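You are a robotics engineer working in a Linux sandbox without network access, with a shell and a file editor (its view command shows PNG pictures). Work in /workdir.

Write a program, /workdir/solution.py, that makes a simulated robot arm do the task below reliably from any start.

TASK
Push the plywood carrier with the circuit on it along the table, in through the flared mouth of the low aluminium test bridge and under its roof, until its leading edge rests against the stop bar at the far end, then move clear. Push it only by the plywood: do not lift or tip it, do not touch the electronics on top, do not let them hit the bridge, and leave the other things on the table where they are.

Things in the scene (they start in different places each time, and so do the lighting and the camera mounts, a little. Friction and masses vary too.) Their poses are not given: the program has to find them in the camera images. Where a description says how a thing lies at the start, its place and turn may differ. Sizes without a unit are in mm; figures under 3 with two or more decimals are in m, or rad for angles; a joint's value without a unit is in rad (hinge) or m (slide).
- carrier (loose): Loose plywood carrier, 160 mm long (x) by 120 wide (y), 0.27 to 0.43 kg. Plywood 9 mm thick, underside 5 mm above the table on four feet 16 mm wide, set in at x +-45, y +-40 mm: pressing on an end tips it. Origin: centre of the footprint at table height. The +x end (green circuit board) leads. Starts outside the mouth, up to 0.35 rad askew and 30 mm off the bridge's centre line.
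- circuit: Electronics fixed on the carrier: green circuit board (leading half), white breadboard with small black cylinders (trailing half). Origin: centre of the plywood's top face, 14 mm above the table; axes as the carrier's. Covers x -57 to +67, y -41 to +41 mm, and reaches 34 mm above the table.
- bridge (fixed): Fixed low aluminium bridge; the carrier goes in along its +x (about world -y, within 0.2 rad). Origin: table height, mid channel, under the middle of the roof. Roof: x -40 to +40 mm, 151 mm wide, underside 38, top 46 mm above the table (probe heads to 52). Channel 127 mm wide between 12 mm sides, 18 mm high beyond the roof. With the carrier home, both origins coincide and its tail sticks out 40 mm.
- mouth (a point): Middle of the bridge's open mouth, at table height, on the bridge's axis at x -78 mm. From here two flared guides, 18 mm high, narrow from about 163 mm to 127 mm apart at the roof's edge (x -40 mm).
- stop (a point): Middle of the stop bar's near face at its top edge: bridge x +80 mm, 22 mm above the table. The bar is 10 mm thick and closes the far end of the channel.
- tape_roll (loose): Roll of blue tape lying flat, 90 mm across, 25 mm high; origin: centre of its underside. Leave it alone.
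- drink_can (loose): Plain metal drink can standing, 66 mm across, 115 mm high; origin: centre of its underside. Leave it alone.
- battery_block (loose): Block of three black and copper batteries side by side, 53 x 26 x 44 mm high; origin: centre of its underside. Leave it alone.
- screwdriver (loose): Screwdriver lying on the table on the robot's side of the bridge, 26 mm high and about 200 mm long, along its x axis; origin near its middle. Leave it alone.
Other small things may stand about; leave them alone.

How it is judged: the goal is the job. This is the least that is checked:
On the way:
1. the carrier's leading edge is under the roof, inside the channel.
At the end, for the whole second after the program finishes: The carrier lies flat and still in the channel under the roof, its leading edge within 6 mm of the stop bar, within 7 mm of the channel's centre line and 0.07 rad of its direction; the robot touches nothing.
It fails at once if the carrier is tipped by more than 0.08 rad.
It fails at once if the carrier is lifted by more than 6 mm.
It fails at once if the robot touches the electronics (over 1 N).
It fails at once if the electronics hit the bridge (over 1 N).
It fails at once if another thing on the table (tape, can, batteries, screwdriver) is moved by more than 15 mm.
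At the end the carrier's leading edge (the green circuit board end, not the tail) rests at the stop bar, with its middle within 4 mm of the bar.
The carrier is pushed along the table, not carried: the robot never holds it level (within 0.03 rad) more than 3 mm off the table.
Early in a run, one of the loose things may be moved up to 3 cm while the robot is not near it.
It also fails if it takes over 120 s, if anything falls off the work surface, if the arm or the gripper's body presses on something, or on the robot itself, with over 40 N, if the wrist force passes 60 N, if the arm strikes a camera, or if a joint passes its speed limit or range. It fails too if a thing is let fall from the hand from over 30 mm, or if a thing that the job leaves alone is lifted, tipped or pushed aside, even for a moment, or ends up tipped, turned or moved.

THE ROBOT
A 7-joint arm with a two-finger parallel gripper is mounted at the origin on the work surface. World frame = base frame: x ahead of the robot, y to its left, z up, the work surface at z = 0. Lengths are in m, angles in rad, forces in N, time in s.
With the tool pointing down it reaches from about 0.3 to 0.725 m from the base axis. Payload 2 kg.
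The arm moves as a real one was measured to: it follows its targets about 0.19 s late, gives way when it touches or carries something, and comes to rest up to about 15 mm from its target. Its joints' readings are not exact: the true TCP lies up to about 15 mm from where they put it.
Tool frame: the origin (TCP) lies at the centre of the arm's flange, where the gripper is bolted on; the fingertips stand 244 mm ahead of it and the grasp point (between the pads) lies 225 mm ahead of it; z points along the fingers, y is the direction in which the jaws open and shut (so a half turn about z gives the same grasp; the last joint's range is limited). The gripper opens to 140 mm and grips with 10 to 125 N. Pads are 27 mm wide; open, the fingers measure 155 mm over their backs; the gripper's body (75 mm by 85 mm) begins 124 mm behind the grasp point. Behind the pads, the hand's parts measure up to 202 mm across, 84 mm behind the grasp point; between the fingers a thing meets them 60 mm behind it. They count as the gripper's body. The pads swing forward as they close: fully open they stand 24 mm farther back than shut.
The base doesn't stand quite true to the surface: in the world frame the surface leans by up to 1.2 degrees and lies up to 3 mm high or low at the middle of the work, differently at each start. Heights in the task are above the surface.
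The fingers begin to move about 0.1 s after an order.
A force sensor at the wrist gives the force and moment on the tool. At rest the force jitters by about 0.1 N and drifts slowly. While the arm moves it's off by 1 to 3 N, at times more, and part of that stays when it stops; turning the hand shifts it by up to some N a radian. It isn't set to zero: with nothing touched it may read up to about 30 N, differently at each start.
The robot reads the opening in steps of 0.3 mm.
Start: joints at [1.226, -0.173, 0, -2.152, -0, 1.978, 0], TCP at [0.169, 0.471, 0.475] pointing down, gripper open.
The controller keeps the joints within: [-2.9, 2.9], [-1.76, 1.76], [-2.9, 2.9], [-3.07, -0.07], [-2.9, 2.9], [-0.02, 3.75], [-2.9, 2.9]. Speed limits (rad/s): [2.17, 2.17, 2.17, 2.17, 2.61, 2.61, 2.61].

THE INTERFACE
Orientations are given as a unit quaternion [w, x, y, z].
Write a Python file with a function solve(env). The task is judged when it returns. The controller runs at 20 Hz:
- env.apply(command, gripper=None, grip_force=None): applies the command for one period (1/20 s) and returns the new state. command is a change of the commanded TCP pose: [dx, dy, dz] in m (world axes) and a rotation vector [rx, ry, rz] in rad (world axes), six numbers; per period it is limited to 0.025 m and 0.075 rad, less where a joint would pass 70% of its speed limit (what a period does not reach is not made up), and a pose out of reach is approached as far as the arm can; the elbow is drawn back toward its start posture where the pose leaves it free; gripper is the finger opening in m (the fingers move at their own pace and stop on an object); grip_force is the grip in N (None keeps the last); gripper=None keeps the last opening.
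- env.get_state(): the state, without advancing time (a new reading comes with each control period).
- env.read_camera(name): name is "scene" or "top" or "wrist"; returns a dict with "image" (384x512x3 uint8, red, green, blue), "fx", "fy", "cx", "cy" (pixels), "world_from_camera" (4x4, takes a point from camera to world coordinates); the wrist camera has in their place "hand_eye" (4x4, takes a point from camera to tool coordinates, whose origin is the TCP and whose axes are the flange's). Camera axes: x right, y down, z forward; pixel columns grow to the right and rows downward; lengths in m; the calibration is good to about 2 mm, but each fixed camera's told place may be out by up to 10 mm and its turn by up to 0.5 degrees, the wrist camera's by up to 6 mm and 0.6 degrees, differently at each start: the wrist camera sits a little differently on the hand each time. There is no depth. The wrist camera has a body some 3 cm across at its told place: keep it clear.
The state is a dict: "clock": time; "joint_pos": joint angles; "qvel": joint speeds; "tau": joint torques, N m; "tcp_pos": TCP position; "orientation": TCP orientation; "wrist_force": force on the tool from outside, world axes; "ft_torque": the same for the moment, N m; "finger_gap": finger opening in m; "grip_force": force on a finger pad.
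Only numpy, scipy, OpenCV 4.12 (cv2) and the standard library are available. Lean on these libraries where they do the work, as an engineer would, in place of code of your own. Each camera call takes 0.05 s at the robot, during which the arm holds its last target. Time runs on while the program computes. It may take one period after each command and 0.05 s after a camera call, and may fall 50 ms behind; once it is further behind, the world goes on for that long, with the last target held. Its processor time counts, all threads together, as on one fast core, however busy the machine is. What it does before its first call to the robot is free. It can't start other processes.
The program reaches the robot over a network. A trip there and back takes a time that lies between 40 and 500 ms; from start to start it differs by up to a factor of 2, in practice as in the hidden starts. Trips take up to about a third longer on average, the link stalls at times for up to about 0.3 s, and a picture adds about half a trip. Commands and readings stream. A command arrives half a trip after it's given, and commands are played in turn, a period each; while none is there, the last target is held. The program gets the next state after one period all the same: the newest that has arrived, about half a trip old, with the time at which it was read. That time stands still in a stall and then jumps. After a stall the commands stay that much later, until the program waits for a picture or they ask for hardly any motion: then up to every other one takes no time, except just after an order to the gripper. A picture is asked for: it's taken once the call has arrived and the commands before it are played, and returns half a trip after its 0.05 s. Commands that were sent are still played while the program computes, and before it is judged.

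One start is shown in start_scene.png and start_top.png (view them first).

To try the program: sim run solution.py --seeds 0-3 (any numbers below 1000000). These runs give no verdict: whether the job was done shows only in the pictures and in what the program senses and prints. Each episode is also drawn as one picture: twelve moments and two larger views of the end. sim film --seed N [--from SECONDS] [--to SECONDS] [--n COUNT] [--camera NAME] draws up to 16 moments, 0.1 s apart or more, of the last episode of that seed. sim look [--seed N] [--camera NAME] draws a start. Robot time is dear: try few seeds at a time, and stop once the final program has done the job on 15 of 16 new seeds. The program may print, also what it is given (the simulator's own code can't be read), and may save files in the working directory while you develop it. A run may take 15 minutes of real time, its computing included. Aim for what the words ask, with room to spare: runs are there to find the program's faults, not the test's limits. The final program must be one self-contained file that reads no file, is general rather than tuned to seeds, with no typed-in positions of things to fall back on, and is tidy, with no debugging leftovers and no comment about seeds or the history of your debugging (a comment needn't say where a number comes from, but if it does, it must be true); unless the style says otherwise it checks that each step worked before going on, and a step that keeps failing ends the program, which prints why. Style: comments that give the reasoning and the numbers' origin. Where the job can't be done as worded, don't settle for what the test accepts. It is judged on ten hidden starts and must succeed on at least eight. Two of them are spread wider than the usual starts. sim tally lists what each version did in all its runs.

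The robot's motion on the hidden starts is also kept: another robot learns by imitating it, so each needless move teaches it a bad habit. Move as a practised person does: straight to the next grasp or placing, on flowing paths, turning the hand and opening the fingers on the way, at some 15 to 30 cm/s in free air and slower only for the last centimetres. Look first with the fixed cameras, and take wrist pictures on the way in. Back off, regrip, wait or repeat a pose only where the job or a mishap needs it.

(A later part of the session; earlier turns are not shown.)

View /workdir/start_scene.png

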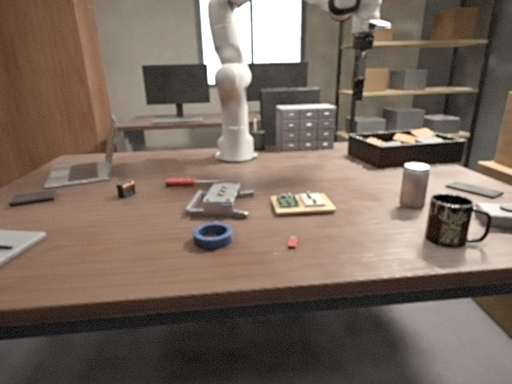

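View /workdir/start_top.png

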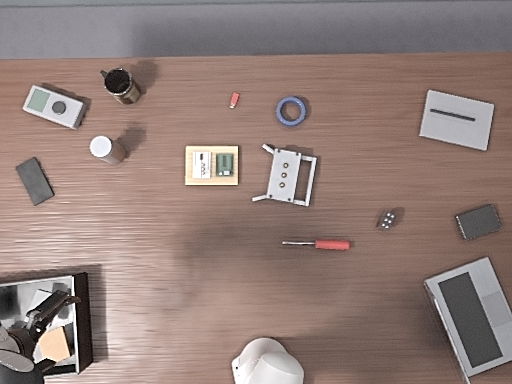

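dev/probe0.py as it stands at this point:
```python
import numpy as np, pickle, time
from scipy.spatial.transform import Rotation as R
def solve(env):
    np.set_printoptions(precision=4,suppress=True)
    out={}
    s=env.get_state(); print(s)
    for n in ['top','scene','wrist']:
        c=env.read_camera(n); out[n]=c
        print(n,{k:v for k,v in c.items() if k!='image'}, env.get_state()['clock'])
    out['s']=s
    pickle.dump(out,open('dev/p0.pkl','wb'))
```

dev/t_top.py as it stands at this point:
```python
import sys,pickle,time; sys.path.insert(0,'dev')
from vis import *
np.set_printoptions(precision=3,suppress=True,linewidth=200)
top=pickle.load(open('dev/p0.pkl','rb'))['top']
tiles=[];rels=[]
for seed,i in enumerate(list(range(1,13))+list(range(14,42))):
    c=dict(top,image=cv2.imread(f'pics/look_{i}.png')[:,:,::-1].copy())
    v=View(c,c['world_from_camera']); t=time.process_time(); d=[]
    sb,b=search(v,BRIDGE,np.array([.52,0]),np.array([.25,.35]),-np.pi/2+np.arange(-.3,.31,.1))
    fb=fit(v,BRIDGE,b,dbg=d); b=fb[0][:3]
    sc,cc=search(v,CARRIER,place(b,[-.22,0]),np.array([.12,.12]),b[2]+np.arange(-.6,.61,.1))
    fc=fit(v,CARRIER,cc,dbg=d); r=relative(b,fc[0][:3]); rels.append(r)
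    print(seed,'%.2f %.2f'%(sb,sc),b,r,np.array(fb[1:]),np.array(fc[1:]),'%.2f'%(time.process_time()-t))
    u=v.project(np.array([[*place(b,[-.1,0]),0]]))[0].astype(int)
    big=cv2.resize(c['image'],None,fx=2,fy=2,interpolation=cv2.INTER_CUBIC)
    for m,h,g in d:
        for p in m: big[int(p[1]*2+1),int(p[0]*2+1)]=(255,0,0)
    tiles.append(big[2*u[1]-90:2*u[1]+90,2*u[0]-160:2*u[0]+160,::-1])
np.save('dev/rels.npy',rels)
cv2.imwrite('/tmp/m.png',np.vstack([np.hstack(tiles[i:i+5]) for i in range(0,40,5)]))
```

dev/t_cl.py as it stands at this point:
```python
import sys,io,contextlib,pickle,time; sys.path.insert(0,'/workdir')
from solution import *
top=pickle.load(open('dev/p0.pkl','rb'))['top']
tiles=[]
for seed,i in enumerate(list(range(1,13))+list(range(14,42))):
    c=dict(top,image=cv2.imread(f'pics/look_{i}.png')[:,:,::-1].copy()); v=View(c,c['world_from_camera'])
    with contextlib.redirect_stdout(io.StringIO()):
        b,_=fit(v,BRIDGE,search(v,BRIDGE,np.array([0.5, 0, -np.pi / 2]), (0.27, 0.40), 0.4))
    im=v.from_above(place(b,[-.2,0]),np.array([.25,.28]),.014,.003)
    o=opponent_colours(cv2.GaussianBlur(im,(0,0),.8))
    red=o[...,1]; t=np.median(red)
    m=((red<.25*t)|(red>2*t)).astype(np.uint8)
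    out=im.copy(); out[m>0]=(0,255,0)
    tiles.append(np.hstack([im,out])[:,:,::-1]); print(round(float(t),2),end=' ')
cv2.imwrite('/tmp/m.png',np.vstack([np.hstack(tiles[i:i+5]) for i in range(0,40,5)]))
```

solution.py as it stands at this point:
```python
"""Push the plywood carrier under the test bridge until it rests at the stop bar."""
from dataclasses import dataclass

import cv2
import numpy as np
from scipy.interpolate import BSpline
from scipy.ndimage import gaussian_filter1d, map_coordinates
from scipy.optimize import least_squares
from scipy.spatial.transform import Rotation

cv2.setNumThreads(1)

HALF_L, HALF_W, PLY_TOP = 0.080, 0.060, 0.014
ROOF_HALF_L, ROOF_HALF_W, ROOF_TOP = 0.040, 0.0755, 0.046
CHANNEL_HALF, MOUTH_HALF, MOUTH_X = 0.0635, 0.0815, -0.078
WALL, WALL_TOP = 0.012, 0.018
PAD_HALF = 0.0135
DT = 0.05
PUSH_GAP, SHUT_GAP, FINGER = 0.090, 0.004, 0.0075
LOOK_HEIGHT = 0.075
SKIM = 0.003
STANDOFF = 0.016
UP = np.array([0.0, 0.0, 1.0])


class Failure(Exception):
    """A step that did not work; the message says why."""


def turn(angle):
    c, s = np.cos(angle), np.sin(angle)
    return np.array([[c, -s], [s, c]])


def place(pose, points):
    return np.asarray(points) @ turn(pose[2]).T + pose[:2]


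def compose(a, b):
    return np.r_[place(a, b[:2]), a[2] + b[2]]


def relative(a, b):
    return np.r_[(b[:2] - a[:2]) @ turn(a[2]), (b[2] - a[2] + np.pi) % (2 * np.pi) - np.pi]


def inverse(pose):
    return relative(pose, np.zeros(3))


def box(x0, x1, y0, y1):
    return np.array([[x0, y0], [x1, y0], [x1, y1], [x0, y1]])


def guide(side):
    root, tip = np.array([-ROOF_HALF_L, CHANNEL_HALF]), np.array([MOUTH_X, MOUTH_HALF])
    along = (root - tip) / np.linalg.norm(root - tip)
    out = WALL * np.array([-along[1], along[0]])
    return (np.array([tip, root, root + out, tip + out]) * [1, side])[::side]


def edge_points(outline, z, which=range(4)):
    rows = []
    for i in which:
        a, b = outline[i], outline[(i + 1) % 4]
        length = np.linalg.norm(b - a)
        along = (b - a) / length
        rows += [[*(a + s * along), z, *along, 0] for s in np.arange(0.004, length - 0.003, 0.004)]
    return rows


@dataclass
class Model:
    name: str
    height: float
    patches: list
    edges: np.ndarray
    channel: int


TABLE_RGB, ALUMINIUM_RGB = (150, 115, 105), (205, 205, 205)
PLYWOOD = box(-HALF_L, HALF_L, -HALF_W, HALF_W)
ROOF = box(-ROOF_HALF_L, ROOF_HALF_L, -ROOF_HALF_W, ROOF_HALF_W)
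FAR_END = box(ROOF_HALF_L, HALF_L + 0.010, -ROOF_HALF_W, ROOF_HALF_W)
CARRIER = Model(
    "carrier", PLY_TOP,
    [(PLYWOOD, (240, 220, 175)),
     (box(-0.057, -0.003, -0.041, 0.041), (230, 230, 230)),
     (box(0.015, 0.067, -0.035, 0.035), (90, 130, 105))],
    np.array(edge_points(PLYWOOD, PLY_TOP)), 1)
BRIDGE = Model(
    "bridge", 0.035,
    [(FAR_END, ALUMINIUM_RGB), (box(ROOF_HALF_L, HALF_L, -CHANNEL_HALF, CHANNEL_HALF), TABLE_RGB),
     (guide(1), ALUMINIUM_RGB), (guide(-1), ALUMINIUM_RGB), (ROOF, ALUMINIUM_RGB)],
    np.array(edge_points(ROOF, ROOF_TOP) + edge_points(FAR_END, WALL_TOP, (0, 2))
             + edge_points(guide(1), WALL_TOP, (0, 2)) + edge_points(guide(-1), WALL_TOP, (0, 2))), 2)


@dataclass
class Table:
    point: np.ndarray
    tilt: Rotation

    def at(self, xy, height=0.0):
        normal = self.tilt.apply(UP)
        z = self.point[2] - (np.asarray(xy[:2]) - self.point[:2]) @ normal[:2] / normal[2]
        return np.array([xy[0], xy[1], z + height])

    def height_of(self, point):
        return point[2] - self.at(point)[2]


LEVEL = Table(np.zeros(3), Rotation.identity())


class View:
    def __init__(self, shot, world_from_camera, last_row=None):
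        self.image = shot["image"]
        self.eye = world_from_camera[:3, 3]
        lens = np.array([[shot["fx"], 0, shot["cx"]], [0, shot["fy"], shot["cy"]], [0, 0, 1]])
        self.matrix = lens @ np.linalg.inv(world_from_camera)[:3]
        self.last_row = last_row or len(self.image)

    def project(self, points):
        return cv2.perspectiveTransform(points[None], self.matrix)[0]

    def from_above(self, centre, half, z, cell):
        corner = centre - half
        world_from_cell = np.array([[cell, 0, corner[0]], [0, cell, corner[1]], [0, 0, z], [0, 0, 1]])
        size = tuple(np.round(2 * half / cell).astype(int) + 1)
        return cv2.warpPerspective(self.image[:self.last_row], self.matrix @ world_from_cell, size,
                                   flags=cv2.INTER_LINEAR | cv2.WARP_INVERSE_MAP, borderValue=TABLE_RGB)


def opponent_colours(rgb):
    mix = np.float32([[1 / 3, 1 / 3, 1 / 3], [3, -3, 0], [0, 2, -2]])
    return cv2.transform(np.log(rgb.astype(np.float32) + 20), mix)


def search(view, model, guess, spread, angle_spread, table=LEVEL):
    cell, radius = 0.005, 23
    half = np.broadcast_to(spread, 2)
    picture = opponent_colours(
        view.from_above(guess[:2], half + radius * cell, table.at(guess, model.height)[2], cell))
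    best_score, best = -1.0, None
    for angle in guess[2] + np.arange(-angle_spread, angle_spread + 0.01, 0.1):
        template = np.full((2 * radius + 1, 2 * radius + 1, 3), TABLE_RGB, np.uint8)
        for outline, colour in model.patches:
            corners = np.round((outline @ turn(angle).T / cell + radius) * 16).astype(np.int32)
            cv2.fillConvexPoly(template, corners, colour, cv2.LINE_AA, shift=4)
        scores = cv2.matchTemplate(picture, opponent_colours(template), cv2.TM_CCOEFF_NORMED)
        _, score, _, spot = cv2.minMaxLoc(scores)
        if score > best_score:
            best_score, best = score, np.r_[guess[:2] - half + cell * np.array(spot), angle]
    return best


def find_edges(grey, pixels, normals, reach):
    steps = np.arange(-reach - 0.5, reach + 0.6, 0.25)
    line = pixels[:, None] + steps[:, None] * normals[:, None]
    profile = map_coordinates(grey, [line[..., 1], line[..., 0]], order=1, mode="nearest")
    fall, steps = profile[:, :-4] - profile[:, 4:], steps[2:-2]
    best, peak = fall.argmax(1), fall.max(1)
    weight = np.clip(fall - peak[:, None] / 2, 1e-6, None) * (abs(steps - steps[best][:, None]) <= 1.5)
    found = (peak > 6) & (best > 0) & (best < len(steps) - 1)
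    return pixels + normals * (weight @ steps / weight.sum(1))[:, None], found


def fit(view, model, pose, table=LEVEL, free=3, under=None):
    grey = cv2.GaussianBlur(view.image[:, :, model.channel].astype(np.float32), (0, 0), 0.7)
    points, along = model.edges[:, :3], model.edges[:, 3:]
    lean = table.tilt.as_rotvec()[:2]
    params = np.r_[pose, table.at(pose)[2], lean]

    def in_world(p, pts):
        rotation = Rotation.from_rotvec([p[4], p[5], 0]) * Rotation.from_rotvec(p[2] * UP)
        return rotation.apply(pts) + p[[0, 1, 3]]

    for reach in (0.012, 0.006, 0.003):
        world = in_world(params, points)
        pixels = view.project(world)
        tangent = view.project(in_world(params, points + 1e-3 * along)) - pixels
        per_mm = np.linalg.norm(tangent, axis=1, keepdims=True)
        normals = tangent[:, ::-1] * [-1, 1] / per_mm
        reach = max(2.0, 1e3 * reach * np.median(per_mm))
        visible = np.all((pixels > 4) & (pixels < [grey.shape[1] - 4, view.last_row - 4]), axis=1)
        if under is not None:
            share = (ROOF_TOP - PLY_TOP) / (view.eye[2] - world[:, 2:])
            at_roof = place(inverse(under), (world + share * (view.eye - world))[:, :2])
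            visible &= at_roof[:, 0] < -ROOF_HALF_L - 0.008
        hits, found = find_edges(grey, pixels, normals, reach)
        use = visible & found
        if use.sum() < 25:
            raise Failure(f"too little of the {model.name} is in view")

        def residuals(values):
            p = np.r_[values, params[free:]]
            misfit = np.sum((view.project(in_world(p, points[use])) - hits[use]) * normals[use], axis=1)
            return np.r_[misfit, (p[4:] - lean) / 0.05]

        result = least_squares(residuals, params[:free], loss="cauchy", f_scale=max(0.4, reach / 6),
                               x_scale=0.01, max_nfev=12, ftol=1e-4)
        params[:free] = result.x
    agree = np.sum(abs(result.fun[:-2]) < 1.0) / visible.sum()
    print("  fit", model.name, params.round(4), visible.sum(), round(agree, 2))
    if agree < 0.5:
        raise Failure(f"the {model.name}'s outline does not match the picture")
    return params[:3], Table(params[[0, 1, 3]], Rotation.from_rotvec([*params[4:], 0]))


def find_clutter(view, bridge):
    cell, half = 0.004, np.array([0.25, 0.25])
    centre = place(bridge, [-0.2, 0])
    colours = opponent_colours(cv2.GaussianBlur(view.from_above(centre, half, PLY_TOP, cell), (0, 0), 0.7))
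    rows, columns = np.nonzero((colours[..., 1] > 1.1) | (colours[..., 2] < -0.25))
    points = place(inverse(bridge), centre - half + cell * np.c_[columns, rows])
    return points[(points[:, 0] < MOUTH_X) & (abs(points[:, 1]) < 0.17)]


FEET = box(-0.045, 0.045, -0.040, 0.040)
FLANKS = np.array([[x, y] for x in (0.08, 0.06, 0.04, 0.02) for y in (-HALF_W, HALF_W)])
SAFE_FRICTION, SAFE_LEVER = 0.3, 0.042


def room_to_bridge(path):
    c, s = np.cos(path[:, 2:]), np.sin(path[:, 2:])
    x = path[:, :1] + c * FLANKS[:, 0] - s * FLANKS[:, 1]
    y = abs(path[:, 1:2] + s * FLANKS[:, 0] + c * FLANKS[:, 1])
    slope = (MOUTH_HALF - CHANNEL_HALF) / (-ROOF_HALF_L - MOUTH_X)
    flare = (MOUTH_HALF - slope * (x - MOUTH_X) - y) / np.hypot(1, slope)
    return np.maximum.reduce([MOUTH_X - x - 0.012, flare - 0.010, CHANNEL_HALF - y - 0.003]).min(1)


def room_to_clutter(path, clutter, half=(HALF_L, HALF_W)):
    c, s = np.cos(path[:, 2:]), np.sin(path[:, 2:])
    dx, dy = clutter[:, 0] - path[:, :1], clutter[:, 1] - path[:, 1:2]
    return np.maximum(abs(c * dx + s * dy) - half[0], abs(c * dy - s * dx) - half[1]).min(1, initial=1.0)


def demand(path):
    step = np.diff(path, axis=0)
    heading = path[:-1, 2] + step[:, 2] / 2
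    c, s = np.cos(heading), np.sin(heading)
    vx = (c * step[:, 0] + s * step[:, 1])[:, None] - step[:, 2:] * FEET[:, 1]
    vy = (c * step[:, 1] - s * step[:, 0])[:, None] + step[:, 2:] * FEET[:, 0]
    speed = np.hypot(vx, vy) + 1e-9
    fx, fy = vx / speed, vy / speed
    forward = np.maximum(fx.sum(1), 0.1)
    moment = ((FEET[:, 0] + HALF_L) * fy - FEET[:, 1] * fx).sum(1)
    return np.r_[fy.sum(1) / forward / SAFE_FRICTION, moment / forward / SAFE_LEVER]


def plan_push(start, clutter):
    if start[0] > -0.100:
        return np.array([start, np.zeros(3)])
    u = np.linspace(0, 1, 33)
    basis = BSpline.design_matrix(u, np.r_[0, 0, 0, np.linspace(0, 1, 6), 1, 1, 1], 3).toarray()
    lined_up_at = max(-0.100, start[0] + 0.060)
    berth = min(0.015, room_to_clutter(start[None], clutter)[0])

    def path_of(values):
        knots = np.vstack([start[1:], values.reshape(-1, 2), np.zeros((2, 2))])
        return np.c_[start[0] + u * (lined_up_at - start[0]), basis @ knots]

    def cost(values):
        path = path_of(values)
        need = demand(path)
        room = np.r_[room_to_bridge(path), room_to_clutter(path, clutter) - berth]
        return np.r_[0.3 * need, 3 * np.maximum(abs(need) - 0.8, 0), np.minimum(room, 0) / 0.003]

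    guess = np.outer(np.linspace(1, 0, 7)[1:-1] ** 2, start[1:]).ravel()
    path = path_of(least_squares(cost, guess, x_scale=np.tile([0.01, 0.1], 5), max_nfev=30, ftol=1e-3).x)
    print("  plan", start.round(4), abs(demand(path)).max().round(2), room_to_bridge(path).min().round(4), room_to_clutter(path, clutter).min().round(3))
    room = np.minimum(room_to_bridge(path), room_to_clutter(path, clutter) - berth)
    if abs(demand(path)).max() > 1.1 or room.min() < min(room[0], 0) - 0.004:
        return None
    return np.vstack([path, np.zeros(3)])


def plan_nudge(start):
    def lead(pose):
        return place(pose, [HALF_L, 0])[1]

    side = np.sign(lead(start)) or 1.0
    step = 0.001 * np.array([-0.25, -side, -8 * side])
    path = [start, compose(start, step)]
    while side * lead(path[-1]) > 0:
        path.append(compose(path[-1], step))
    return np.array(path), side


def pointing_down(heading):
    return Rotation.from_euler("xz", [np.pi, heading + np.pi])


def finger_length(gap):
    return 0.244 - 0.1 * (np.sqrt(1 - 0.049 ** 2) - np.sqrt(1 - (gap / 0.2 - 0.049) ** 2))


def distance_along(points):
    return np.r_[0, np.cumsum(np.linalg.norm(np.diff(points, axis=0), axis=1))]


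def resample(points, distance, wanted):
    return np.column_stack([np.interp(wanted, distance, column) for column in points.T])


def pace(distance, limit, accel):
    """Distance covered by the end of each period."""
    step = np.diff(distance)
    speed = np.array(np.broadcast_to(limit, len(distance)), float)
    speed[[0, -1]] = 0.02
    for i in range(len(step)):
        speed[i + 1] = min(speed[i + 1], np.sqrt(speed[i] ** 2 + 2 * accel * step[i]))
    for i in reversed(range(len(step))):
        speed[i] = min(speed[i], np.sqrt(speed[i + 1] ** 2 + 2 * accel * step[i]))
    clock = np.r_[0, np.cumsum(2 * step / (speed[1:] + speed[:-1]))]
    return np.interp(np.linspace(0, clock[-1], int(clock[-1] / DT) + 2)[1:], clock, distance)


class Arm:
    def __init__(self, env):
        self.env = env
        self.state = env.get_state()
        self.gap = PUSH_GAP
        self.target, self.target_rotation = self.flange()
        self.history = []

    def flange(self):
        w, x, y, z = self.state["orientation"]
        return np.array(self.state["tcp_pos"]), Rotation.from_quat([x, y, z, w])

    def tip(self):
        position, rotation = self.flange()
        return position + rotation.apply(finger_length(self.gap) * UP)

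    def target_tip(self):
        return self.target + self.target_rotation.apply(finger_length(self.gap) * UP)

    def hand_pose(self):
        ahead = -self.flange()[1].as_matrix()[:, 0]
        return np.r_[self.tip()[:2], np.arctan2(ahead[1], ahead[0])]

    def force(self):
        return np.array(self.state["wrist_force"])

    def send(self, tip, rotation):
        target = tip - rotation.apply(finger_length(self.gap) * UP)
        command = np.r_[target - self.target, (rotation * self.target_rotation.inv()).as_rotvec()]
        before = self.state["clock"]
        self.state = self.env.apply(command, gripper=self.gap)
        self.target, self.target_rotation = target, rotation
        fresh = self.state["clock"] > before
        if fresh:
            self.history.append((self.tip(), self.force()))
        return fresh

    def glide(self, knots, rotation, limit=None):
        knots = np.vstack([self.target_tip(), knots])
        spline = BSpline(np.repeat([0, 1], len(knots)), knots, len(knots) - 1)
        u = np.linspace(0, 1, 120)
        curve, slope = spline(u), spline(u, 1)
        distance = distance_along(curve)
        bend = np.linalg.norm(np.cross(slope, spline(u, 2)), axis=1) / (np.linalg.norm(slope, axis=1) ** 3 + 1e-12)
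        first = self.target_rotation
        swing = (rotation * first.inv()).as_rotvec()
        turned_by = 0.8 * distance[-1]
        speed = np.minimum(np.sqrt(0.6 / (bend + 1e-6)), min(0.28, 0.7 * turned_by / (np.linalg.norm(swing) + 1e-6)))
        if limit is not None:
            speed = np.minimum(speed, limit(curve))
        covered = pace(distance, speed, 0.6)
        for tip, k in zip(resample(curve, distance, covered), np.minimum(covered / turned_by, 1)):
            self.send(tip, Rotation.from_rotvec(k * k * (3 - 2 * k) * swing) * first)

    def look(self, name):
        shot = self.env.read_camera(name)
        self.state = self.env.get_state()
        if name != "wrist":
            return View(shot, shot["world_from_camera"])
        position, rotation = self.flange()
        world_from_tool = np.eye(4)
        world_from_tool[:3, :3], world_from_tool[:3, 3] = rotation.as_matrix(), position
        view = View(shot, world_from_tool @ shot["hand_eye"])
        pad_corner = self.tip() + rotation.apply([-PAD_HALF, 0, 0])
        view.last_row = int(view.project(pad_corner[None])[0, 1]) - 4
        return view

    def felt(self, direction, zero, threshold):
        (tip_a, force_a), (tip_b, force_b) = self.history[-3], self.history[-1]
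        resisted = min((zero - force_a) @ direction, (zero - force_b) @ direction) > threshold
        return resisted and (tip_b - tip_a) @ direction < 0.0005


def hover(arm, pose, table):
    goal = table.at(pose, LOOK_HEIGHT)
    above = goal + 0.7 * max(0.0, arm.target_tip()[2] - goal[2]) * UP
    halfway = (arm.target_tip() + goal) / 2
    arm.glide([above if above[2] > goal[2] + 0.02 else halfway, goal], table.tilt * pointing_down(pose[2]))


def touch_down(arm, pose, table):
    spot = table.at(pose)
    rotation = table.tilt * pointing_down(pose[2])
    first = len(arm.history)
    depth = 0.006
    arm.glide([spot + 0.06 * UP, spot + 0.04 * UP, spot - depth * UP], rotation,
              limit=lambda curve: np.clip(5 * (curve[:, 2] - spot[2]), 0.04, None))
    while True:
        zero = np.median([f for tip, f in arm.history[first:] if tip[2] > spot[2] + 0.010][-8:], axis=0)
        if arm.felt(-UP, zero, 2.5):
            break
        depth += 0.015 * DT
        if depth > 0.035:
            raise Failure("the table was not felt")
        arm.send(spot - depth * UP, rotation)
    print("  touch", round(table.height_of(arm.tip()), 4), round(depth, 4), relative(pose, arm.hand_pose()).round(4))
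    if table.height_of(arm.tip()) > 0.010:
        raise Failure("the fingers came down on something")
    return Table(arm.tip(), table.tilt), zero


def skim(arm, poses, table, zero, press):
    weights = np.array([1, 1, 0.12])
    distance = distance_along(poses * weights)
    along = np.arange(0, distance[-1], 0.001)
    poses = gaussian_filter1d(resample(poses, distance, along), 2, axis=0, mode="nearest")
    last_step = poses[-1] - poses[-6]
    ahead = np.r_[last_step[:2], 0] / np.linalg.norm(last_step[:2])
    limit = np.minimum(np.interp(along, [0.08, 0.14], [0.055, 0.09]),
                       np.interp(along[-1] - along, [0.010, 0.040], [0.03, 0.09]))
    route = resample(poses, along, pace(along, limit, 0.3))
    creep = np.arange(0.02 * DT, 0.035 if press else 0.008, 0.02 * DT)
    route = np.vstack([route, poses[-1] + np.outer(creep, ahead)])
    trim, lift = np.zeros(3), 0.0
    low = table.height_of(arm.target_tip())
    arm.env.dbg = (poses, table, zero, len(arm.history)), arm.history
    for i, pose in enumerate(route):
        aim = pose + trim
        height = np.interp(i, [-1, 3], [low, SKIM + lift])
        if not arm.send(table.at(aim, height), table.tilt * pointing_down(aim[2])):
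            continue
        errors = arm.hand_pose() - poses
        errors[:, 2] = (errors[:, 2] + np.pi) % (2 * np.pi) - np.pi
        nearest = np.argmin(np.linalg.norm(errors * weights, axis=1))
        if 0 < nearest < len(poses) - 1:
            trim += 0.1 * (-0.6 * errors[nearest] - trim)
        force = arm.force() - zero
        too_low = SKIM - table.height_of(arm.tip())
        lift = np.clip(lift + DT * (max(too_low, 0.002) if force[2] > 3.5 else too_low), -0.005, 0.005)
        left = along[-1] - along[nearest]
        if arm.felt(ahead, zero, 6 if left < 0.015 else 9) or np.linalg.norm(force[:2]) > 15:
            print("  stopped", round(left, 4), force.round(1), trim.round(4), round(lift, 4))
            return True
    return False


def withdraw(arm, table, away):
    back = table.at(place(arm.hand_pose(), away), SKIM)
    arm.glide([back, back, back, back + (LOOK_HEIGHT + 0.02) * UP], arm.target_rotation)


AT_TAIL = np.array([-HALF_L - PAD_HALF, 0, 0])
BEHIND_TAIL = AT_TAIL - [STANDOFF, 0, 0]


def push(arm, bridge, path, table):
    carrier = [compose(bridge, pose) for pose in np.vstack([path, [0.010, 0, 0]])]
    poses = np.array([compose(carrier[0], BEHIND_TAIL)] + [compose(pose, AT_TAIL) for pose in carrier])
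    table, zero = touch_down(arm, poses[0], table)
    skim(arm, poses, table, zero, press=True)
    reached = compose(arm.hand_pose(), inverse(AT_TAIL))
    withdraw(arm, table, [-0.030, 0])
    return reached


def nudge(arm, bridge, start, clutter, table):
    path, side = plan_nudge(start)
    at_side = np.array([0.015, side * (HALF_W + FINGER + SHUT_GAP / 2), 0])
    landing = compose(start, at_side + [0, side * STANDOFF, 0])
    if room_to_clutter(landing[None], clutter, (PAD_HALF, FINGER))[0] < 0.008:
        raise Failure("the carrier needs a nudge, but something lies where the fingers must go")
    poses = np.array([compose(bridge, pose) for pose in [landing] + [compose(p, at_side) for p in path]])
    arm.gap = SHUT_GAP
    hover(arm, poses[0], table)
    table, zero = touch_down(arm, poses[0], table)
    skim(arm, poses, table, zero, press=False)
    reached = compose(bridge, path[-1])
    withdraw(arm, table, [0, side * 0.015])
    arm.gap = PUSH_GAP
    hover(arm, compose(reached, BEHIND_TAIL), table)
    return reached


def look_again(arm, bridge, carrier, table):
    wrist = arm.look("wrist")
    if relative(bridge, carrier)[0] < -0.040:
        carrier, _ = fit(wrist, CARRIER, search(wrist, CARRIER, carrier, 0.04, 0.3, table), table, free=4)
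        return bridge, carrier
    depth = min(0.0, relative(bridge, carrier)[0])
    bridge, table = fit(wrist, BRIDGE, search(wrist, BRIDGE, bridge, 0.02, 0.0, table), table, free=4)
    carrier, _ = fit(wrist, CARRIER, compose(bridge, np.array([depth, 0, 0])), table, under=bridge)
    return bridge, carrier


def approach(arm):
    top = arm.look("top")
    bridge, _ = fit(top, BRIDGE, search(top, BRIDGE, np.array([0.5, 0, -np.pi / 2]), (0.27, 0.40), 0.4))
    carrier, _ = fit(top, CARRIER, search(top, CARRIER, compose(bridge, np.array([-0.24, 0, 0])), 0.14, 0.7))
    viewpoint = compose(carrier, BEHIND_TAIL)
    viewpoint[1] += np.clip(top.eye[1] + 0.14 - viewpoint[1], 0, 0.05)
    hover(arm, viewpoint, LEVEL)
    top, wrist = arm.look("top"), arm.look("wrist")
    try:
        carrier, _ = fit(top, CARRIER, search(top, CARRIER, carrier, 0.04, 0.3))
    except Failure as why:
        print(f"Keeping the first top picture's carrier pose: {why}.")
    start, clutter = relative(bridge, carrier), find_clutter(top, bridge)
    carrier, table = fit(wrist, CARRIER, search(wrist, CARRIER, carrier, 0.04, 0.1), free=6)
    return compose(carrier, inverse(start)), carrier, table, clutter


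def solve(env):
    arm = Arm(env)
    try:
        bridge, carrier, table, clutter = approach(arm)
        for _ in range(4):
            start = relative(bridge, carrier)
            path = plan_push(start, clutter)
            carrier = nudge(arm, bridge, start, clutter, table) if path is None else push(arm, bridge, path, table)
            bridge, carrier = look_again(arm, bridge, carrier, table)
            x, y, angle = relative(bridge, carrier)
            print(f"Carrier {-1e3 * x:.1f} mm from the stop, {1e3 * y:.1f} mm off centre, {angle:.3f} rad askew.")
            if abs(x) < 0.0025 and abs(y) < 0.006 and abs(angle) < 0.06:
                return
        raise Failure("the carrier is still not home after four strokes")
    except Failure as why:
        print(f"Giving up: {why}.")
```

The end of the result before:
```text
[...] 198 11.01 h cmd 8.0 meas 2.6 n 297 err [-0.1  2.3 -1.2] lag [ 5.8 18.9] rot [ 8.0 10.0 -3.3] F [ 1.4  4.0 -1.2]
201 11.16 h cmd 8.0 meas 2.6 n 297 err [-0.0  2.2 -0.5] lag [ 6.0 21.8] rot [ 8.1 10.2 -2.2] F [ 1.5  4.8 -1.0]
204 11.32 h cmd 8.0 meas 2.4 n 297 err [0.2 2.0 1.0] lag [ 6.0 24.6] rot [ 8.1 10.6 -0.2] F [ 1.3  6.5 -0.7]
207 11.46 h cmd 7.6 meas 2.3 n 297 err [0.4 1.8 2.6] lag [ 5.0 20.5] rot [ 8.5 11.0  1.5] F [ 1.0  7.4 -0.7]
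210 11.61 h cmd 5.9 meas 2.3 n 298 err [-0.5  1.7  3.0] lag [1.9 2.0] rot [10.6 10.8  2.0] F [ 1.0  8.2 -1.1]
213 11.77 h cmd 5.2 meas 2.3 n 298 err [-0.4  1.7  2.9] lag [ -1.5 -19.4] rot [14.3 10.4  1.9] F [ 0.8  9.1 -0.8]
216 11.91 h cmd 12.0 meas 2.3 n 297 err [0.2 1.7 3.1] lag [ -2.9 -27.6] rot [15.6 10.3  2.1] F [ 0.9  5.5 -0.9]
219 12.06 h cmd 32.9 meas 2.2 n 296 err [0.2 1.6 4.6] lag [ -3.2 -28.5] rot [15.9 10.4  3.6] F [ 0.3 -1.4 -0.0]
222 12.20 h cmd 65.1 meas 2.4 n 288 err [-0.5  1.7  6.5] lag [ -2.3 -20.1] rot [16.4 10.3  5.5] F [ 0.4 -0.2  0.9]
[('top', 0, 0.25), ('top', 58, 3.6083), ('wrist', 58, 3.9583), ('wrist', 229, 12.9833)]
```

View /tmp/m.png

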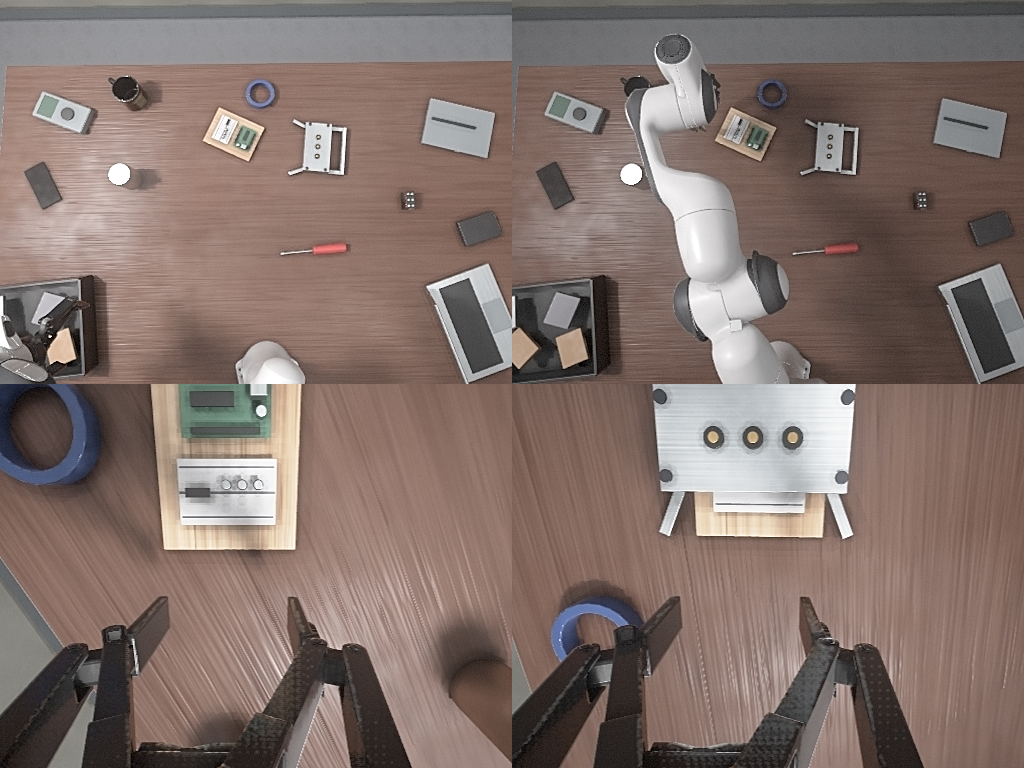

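```bash
cd /workdir; python3 - <<'E'
s=open('solution.py').read()
a=s.index('    def from_above('); b=s.index('def find_edges')
s=s[:a]+'''    def from_above(self, centre, half, z, cell):
        corner = centre - half
        world_from_cell = np.array([[cell, 0, corner[0]], [0, cell, corner[1]], [0, 0, z], [0, 0, 1]])
        size = tuple(np.round(2 * half / cell).astype(int) + 1)
        rgba = cv2.cvtColor(self.image[:self.last_row], cv2.COLOR_RGB2RGBA)
        plan = cv2.warpPerspective(rgba, self.matrix @ world_from_cell, size,
                                   flags=cv2.INTER_LINEAR | cv2.WARP_INVERSE_MAP)
        return opponent_colours(plan[..., :3]), plan[..., 3] == 255


def opponent_colours(rgb):
    mix = np.float32([[1 / 3, 1 / 3, 1 / 3], [3, -3, 0], [0, 2, -2]])
    return cv2.transform(np.log(rgb.astype(np.float32) + 20), mix)


def search(view, model, guess, spread, angle_spread, table=LEVEL):
    cell, radius = 0.005, 23
    half = np.broadcast_to(spread, 2)
    picture, seen = view.from_above(guess[:2], half + radius * cell, table.at(guess, model.height)[2], cell)
    if not seen.any():
        raise Failure(f"the {model.name} is out of view")
    picture = (picture - np.median(picture[seen], axis=0)) * seen[..., None]
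    blank = np.full((2 * radius + 1, 2 * radius + 1, 3), TABLE_RGB, np.uint8)

    def correlate(a, b):
        return cv2.matchTemplate(np.float32(a), np.float32(b), cv2.TM_CCORR)

    picture_energy = correlate((picture ** 2).sum(2), np.ones(blank.shape[:2]))
    best_score, best = -np.inf, None
    for angle in guess[2] + np.arange(-angle_spread, angle_spread + 0.01, 0.1):
        drawing = blank.copy()
        for outline, colour in model.patches:
            corners = np.round((outline @ turn(angle).T / cell + radius) * 16).astype(np.int32)
            cv2.fillConvexPoly(drawing, corners, colour, cv2.LINE_AA, shift=4)
        template = opponent_colours(drawing) - opponent_colours(blank)
        energy = picture_energy * correlate(seen, (template ** 2).sum(2))
        _, score, _, spot = cv2.minMaxLoc(correlate(picture, template) / np.sqrt(np.maximum(energy, 1)))
        if score > best_score:
            best_score, best = score, np.r_[guess[:2] - half + cell * np.array(spot), angle]
    search.score = best_score
    return best


'''+s[b:]
s=s.replace('''    colours = opponent_colours(cv2.GaussianBlur(view.from_above(centre, half, PLY_TOP, cell), (0, 0), 0.7))
''','''    colours = cv2.GaussianBlur(view.from_above(centre, half, PLY_TOP, cell)[0], (0, 0), 0.7)
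''')
open('solution.py','w').write(s)
E
cat > dev/t2.py <<'E'
import sys,io,contextlib,pickle,time; sys.path.insert(0,'/workdir')
from solution import *
np.set_printoptions(precision=4,suppress=True,linewidth=200)
top=pickle.load(open('dev/p0.pkl','rb'))['top']; rels=np.load('dev/rels.npy')
for seed,i in enumerate(list(range(1,13))+list(range(14,42))):
    c=dict(top,image=cv2.imread(f'pics/look_{i}.png')[:,:,::-1].copy()); v=View(c,c['world_from_camera']); t=time.process_time()
    with contextlib.redirect_stdout(io.StringIO()):
        b,_=fit(v,BRIDGE,search(v,BRIDGE,np.array([0.5, 0, -np.pi / 2]), (0.27, 0.40), 0.4)); s1=search.score
        k,_=fit(v,CARRIER,search(v, CARRIER, compose(b, np.array([-0.24, 0, 0])), 0.14, 0.7)); s2=search.score
        cl=find_clutter(v,b)
    print(seed,'%.2f %.2f'%(s1,s2),relative(b,k)-rels[seed],len(cl),room_to_clutter(relative(b,k)[None],cl),'%.2f'%(time.process_time()-t))
d=pickle.load(open('dev/r_38245146.pkl','rb'))
class E:
    def __init__(s,p): s.p=p
    def get_state(s): return s.p[2]
    def read_camera(s,n): return s.p[1]
v=Arm(E(d['pics'][3])).look('wrist'); T=Table(np.array([.7138,.0927,.0093]),Rotation.from_rotvec([-.015,-.0091,0]))
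b,t=fit(v,BRIDGE,search(v,BRIDGE,np.array([.66,-.17,-1.67]),.02,0,T),T,free=4)
big=cv2.resize(v.image,None,fx=5,fy=5,interpolation=cv2.INTER_CUBIC)
P=BRIDGE.edges[:,:3]; W=(t.tilt*Rotation.from_rotvec(b[2]*UP)).apply(P)+t.point
for u in v.project(W): cv2.circle(big,tuple(int(x) for x in (u+.5)*5),2,(255,0,0),-1)
cv2.imwrite('/tmp/m.png',big[:900,600:1850,::-1])
E
OMP_NUM_THREADS=1 python3 dev/t2.py
```

View /tmp/m.png

```text
0 0.81 0.86 [-0.      0.     -0.0002] 0 [1.] 0.16
1 0.78 0.77 [ 0.  0. -0.] 0 [1.] 0.14
2 0.75 0.82 [ 0.      0.     -0.0001] 0 [1.] 0.15
3 0.71 0.83 [ 0. -0.  0.] 0 [1.] 0.16
4 0.79 0.81 [ 0. -0.  0.] 0 [1.] 0.14
5 0.72 0.82 [-0.  0. -0.] 217 [0.0735] 0.14
6 0.78 0.83 [ 0.  0. -0.] 0 [1.] 0.14
7 0.81 0.82 [ 0.  0. -0.] 0 [1.] 0.14
8 0.80 0.88 [ 0. -0.  0.] 0 [1.] 0.14
9 0.71 0.85 [ 0.0001  0.0025 -0.004 ] 0 [1.] 0.14
10 0.81 0.78 [ 0.     -0.0005  0.0016] 0 [1.] 0.14
11 0.74 0.82 [ 0. -0.  0.] 99 [0.0686] 0.14
12 0.70 0.79 [-0.  0. -0.] 0 [1.] 0.15
13 0.81 0.80 [ 0.  0. -0.] 131 [0.0479] 0.14
14 0.71 0.76 [ 0. -0.  0.] 0 [1.] 0.15
15 0.84 0.83 [ 0. -0.  0.] 0 [1.] 0.15
16 0.78 0.85 [ 0. -0.  0.] 0 [1.] 0.14
17 0.80 0.89 [ 0. -0. -0.] 33 [0.0915] 0.14
18 0.69 0.85 [-0.  0. -0.] 0 [1.] 0.14
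19 0.81 0.85 [-0. -0.  0.] 0 [1.] 0.14
20 0.76 0.81 [ 0. -0.  0.] 110 [0.0682] 0.14
21 0.76 0.86 [-0.  0.  0.] 6 [0.1052] 0.14
22 0.78 0.79 [-0.  0. -0.] 0 [1.] 0.14
23 0.76 0.82 [ 0.  0. -0.] 0 [1.] 0.13
24 0.82 0.82 [-0. -0.  0.] 0 [1.] 0.14
25 0.81 0.81 [-0.      0.      0.0002] 0 [1.] 0.14
26 0.74 0.80 [ 0.     -0.      0.0001] 0 [1.] 0.14
27 0.73 0.82 [ 0.      0.     -0.0001] 0 [1.] 0.14
28 0.75 0.77 [-0.  0. -0.] 0 [1.] 0.13
29 0.74 0.80 [-0.  0. -0.] 0 [1.] 0.14
30 0.81 0.88 [ 0.  0. -0.] 0 [1.] 0.14
31 0.75 0.83 [-0.  0. -0.] 0 [1.] 0.14
32 0.75 0.84 [ 0.  0. -0.] 0 [1.] 0.14
33 0.84 0.87 [ 0.0006 -0.0012  0.0203] 0 [1.] 0.14
34 0.79 0.78 [ 0.  0. -0.] 0 [1.] 0.13
35 0.88 0.82 [ 0. -0.  0.] 0 [1.] 0.13
36 0.85 0.85 [-0. -0.  0.] 0 [1.] 0.15
37 0.74 0.84 [ 0.  0. -0.] 0 [1.] 0.14
38 0.77 0.84 [-0.  0. -0.] 0 [1.] 0.14
39 0.77 0.82 [-0. -0.  0.] 4 [0.001] 0.14
  fit bridge [ 0.6581 -0.1724 -1.6694  0.0224 -0.015  -0.0091] 108 0.76
```

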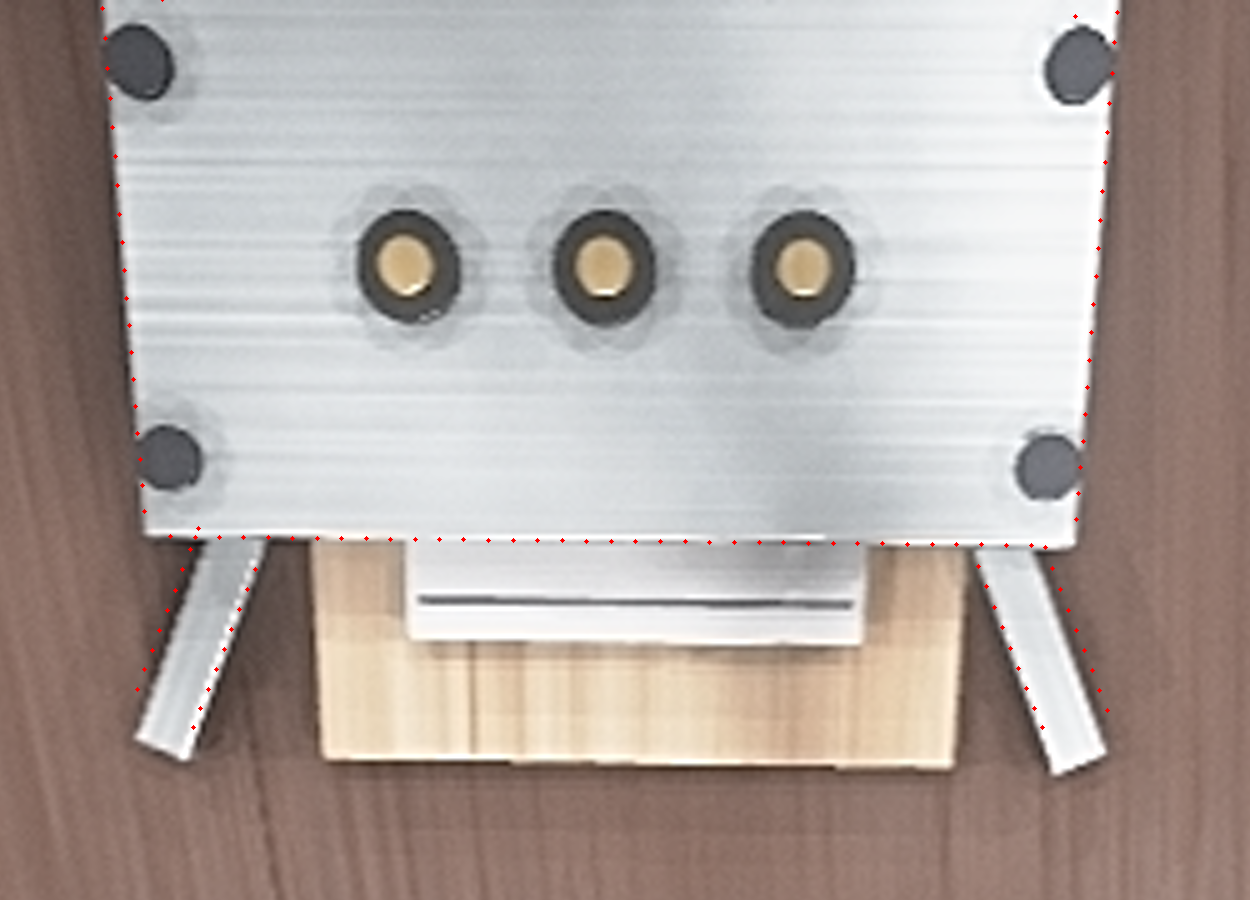

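```bash
cd /workdir; python3 - <<'E'
s=open('solution.py').read()
s=s.replace("WALL, WALL_TOP = 0.012, 0.018","GUIDE_WIDTH, WALL_TOP = 0.010, 0.018").replace("out = WALL *","out = GUIDE_WIDTH *")
s=s.replace("    search.score = best_score\n","")
s=s.replace('''    rows, columns = np.nonzero((colours[..., 1] > 1.1) | (colours[..., 2] < -0.25))
''','''    coloured = np.uint8((colours[..., 1] > 1.1) | (colours[..., 2] < -0.25))
    rows, columns = np.nonzero(cv2.medianBlur(coloured, 3))
''')
s=s.replace('''def pointing_down(heading):
    return Rotation.from_euler("xz", [np.pi, heading + np.pi])
''','''def upright(pose, table):
    reach = np.linalg.norm(pose[:2])
    outward = -place(np.r_[0, 0, pose[2]], [1, 0]) @ pose[:2] / reach
    lean = np.clip(3 * (reach - 0.75), 0, 0.15) * np.clip(1.5 * outward, 0, 1)
    return table.tilt * Rotation.from_euler("xyz", [np.pi, -lean, pose[2] + np.pi])
''')
s=s.replace("table.tilt * pointing_down(pose[2])","upright(pose, table)").replace("table.tilt * pointing_down(aim[2])","upright(aim, table)")
s=s.replace("np.clip(top.eye[1] + 0.14 - viewpoint[1], 0, 0.05)","np.clip(top.eye[1] + 0.11 - viewpoint[1], 0, 0.04)")
open('solution.py','w').write(s)
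E
python3 -c "
from solution import *
p=np.array([.77,.2,-2.0]); print(upright(p,LEVEL).apply(UP))"
cat > dev/rec_h.py <<'E'
import sys; sys.path[:0]=['/workdir','/workdir/dev']
import numpy as np, rec, solution as S
orig=S.skim
def height(arm,table,under):
    w=arm.look('wrist'); c=S.compose(arm.hand_pose(),S.inverse(S.AT_TAIL if under else S.BEHIND_TAIL))
    c=S.search(w,S.CARRIER,c,.02,0,table) if not under else c
    c,t=S.fit(w,S.CARRIER,c,table,free=4,under=c if under else None)
    print('HEIGHT vision %.1f plane %.1f'%(t.height_of(arm.tip())*1e3,table.height_of(arm.tip())*1e3),'hand in carrier',S.relative(c,arm.hand_pose()).round(4))
def skim(arm,poses,table,zero,press):
    height(arm,table,False); r=orig(arm,poses,table,zero,press); height(arm,table,True); return r
S.skim=skim
solve=rec.solve
E
sim run dev/rec_h.py --seeds 9,13,35,31
```

```text
[ 0.05370626  0.11735031 -0.9916373 ]
seed 9: ran (13.66 s, 0.07 s of it while the program computed)
  peaks (forces smoothed over 0.04 s; joint_speed as a share of its limit): {'wrist_N': 9.67, 'joint_speed': 0.45}
  printed:
      fit bridge [ 0.6546 -0.2113 -1.4605  0.      0.      0.    ] 168 0.97
      fit carrier [ 0.6553  0.0098 -1.1701  0.      0.      0.    ] 136 1.0
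      fit carrier [ 0.6554  0.0096 -1.1693  0.      0.      0.    ] 136 1.0
      fit carrier [ 0.6533 -0.002  -1.1683  0.0067 -0.0215  0.0009] 83 1.0
      plan [-0.2194  0.0251  0.2912] 0.84 -0.0009 1.0
      touch -0.0033 0.015 [-0.0022 -0.0017 -0.0029]
      fit carrier [ 0.6513 -0.0006 -1.1634  0.0042 -0.0215  0.0009] 87 1.0
    HEIGHT vision -1.0 plane -0.2 hand in carrier [-0.1093  0.      0.0005]
      stopped 0.009 [-3.1  6.9 -0.8] [0.0015 0.0001 0.005 ] 0.0022
    Giving up: too little of the carrier is in view.
    dev/r_387665.pkl
seed 13: ran (13.58 s, 0.12 s of it while the program computed)
  peaks (forces smoothed over 0.04 s; joint_speed as a share of its limit): {'wrist_N': 9.69, 'joint_speed': 0.42}
  printed:
      fit bridge [ 0.664  -0.1581 -1.6656  0.      0.      0.    ] 168 0.97
      fit carrier [ 0.7163  0.1032 -2.0146  0.      0.      0.    ] 136 1.0
      fit carrier [ 0.7161  0.1028 -2.0152  0.      0.      0.    ] 136 0.85
      fit carrier [ 0.7142  0.0922 -2.0197  0.0085 -0.0105 -0.0009] 89 1.0
      plan [-0.2647  0.0272 -0.3497] 0.12 -0.0 0.049
      touch -0.0037 0.015 [ 0.0013 -0.0034  0.0087]
      fit carrier [ 0.7111  0.0924 -2.0186  0.0051 -0.0105 -0.0009] 87 1.0
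    HEIGHT vision -0.6 plane -0.2 hand in carrier [-0.1092 -0.0004  0.0084]
      stopped 0.007 [ 1.7  7.1 -1.4] [-0.0015  0.0002  0.0007] 0.005
    Giving up: too little of the carrier is in view.
    dev/r_406847.pkl
seed 35: ran (12.77 s, 0.07 s of it while the program computed)
  peaks (forces smoothed over 0.04 s; joint_speed as a share of its limit): {'wrist_N': 16.23, 'joint_speed': 0.51}
  printed:
      fit bridge [ 0.5659 -0.1896 -1.3909  0.      0.      0.    ] 168 0.97
      fit carrier [ 0.4887  0.0652 -1.1058  0.      0.      0.    ] 136 1.0
      fit carrier [ 0.4887  0.0652 -1.1054  0.      0.      0.    ] 136 1.0
      fit carrier [ 0.4962  0.0658 -1.1022  0.0022  0.0046 -0.0096] 101 1.0
      plan [-0.2645 -0.0303  0.2856] 0.14 -0.0001 1.0
      touch 0.0032 0.012 [ 0.0019 -0.0036 -0.0034]
      fit carrier [ 0.4943  0.067  -1.1007  0.001   0.0046 -0.0096] 91 1.0
    HEIGHT vision 4.3 plane -0.2 hand in carrier [-0.1058 -0.0024 -0.0071]
      stopped 0.004 [-3.   6.8  2.2] [0.0009 0.0001 0.0034] -0.0017
    Giving up: too little of the carrier is in view.
    dev/r_388817.pkl
seed 31: ran (12.47 s, 0.12 s of it while the program computed)
  peaks (forces smoothed over 0.04 s; joint_speed as a share of its limit): {'wrist_N': 9.8, 'joint_speed': 0.27}
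  printed:
      fit bridge [ 0.6033 -0.0876 -1.5826  0.      0.      0.    ] 168 0.91
      fit carrier [ 0.5783  0.1359 -1.8098  0.      0.      0.    ] 136 1.0
      fit carrier [ 0.5783  0.1359 -1.8102  0.      0.      0.    ] 136 1.0
      fit carrier [ 0.5716  0.1295 -1.8147  0.0085  0.0013 -0.0294] 99 1.0
      plan [-0.2232 -0.0276 -0.2276] 0.81 -0.0004 1.0
      touch -0.0017 0.0128 [ 0.0008 -0.0014 -0.0023]
      fit carrier [ 0.5686  0.1289 -1.812   0.0059  0.0013 -0.0294] 87 1.0
    HEIGHT vision 0.9 plane -0.0 hand in carrier [-0.1099  0.0017 -0.0013]
      stopped 0.01 [-1.7  7.3  1.5] [-0.0023  0.0002  0.0019] 0.0021
    Giving up: too little of the carrier is in view.
    dev/r_348160.pkl
seed 9 drawn, picture: /workdir/pics/film_10_9.png
seed 13 drawn, picture: /workdir/pics/film_10_13.png
seed 31 drawn, picture: /workdir/pics/film_10_31.png
seed 35 drawn, picture: /workdir/pics/film_10_35.png
4 run
```

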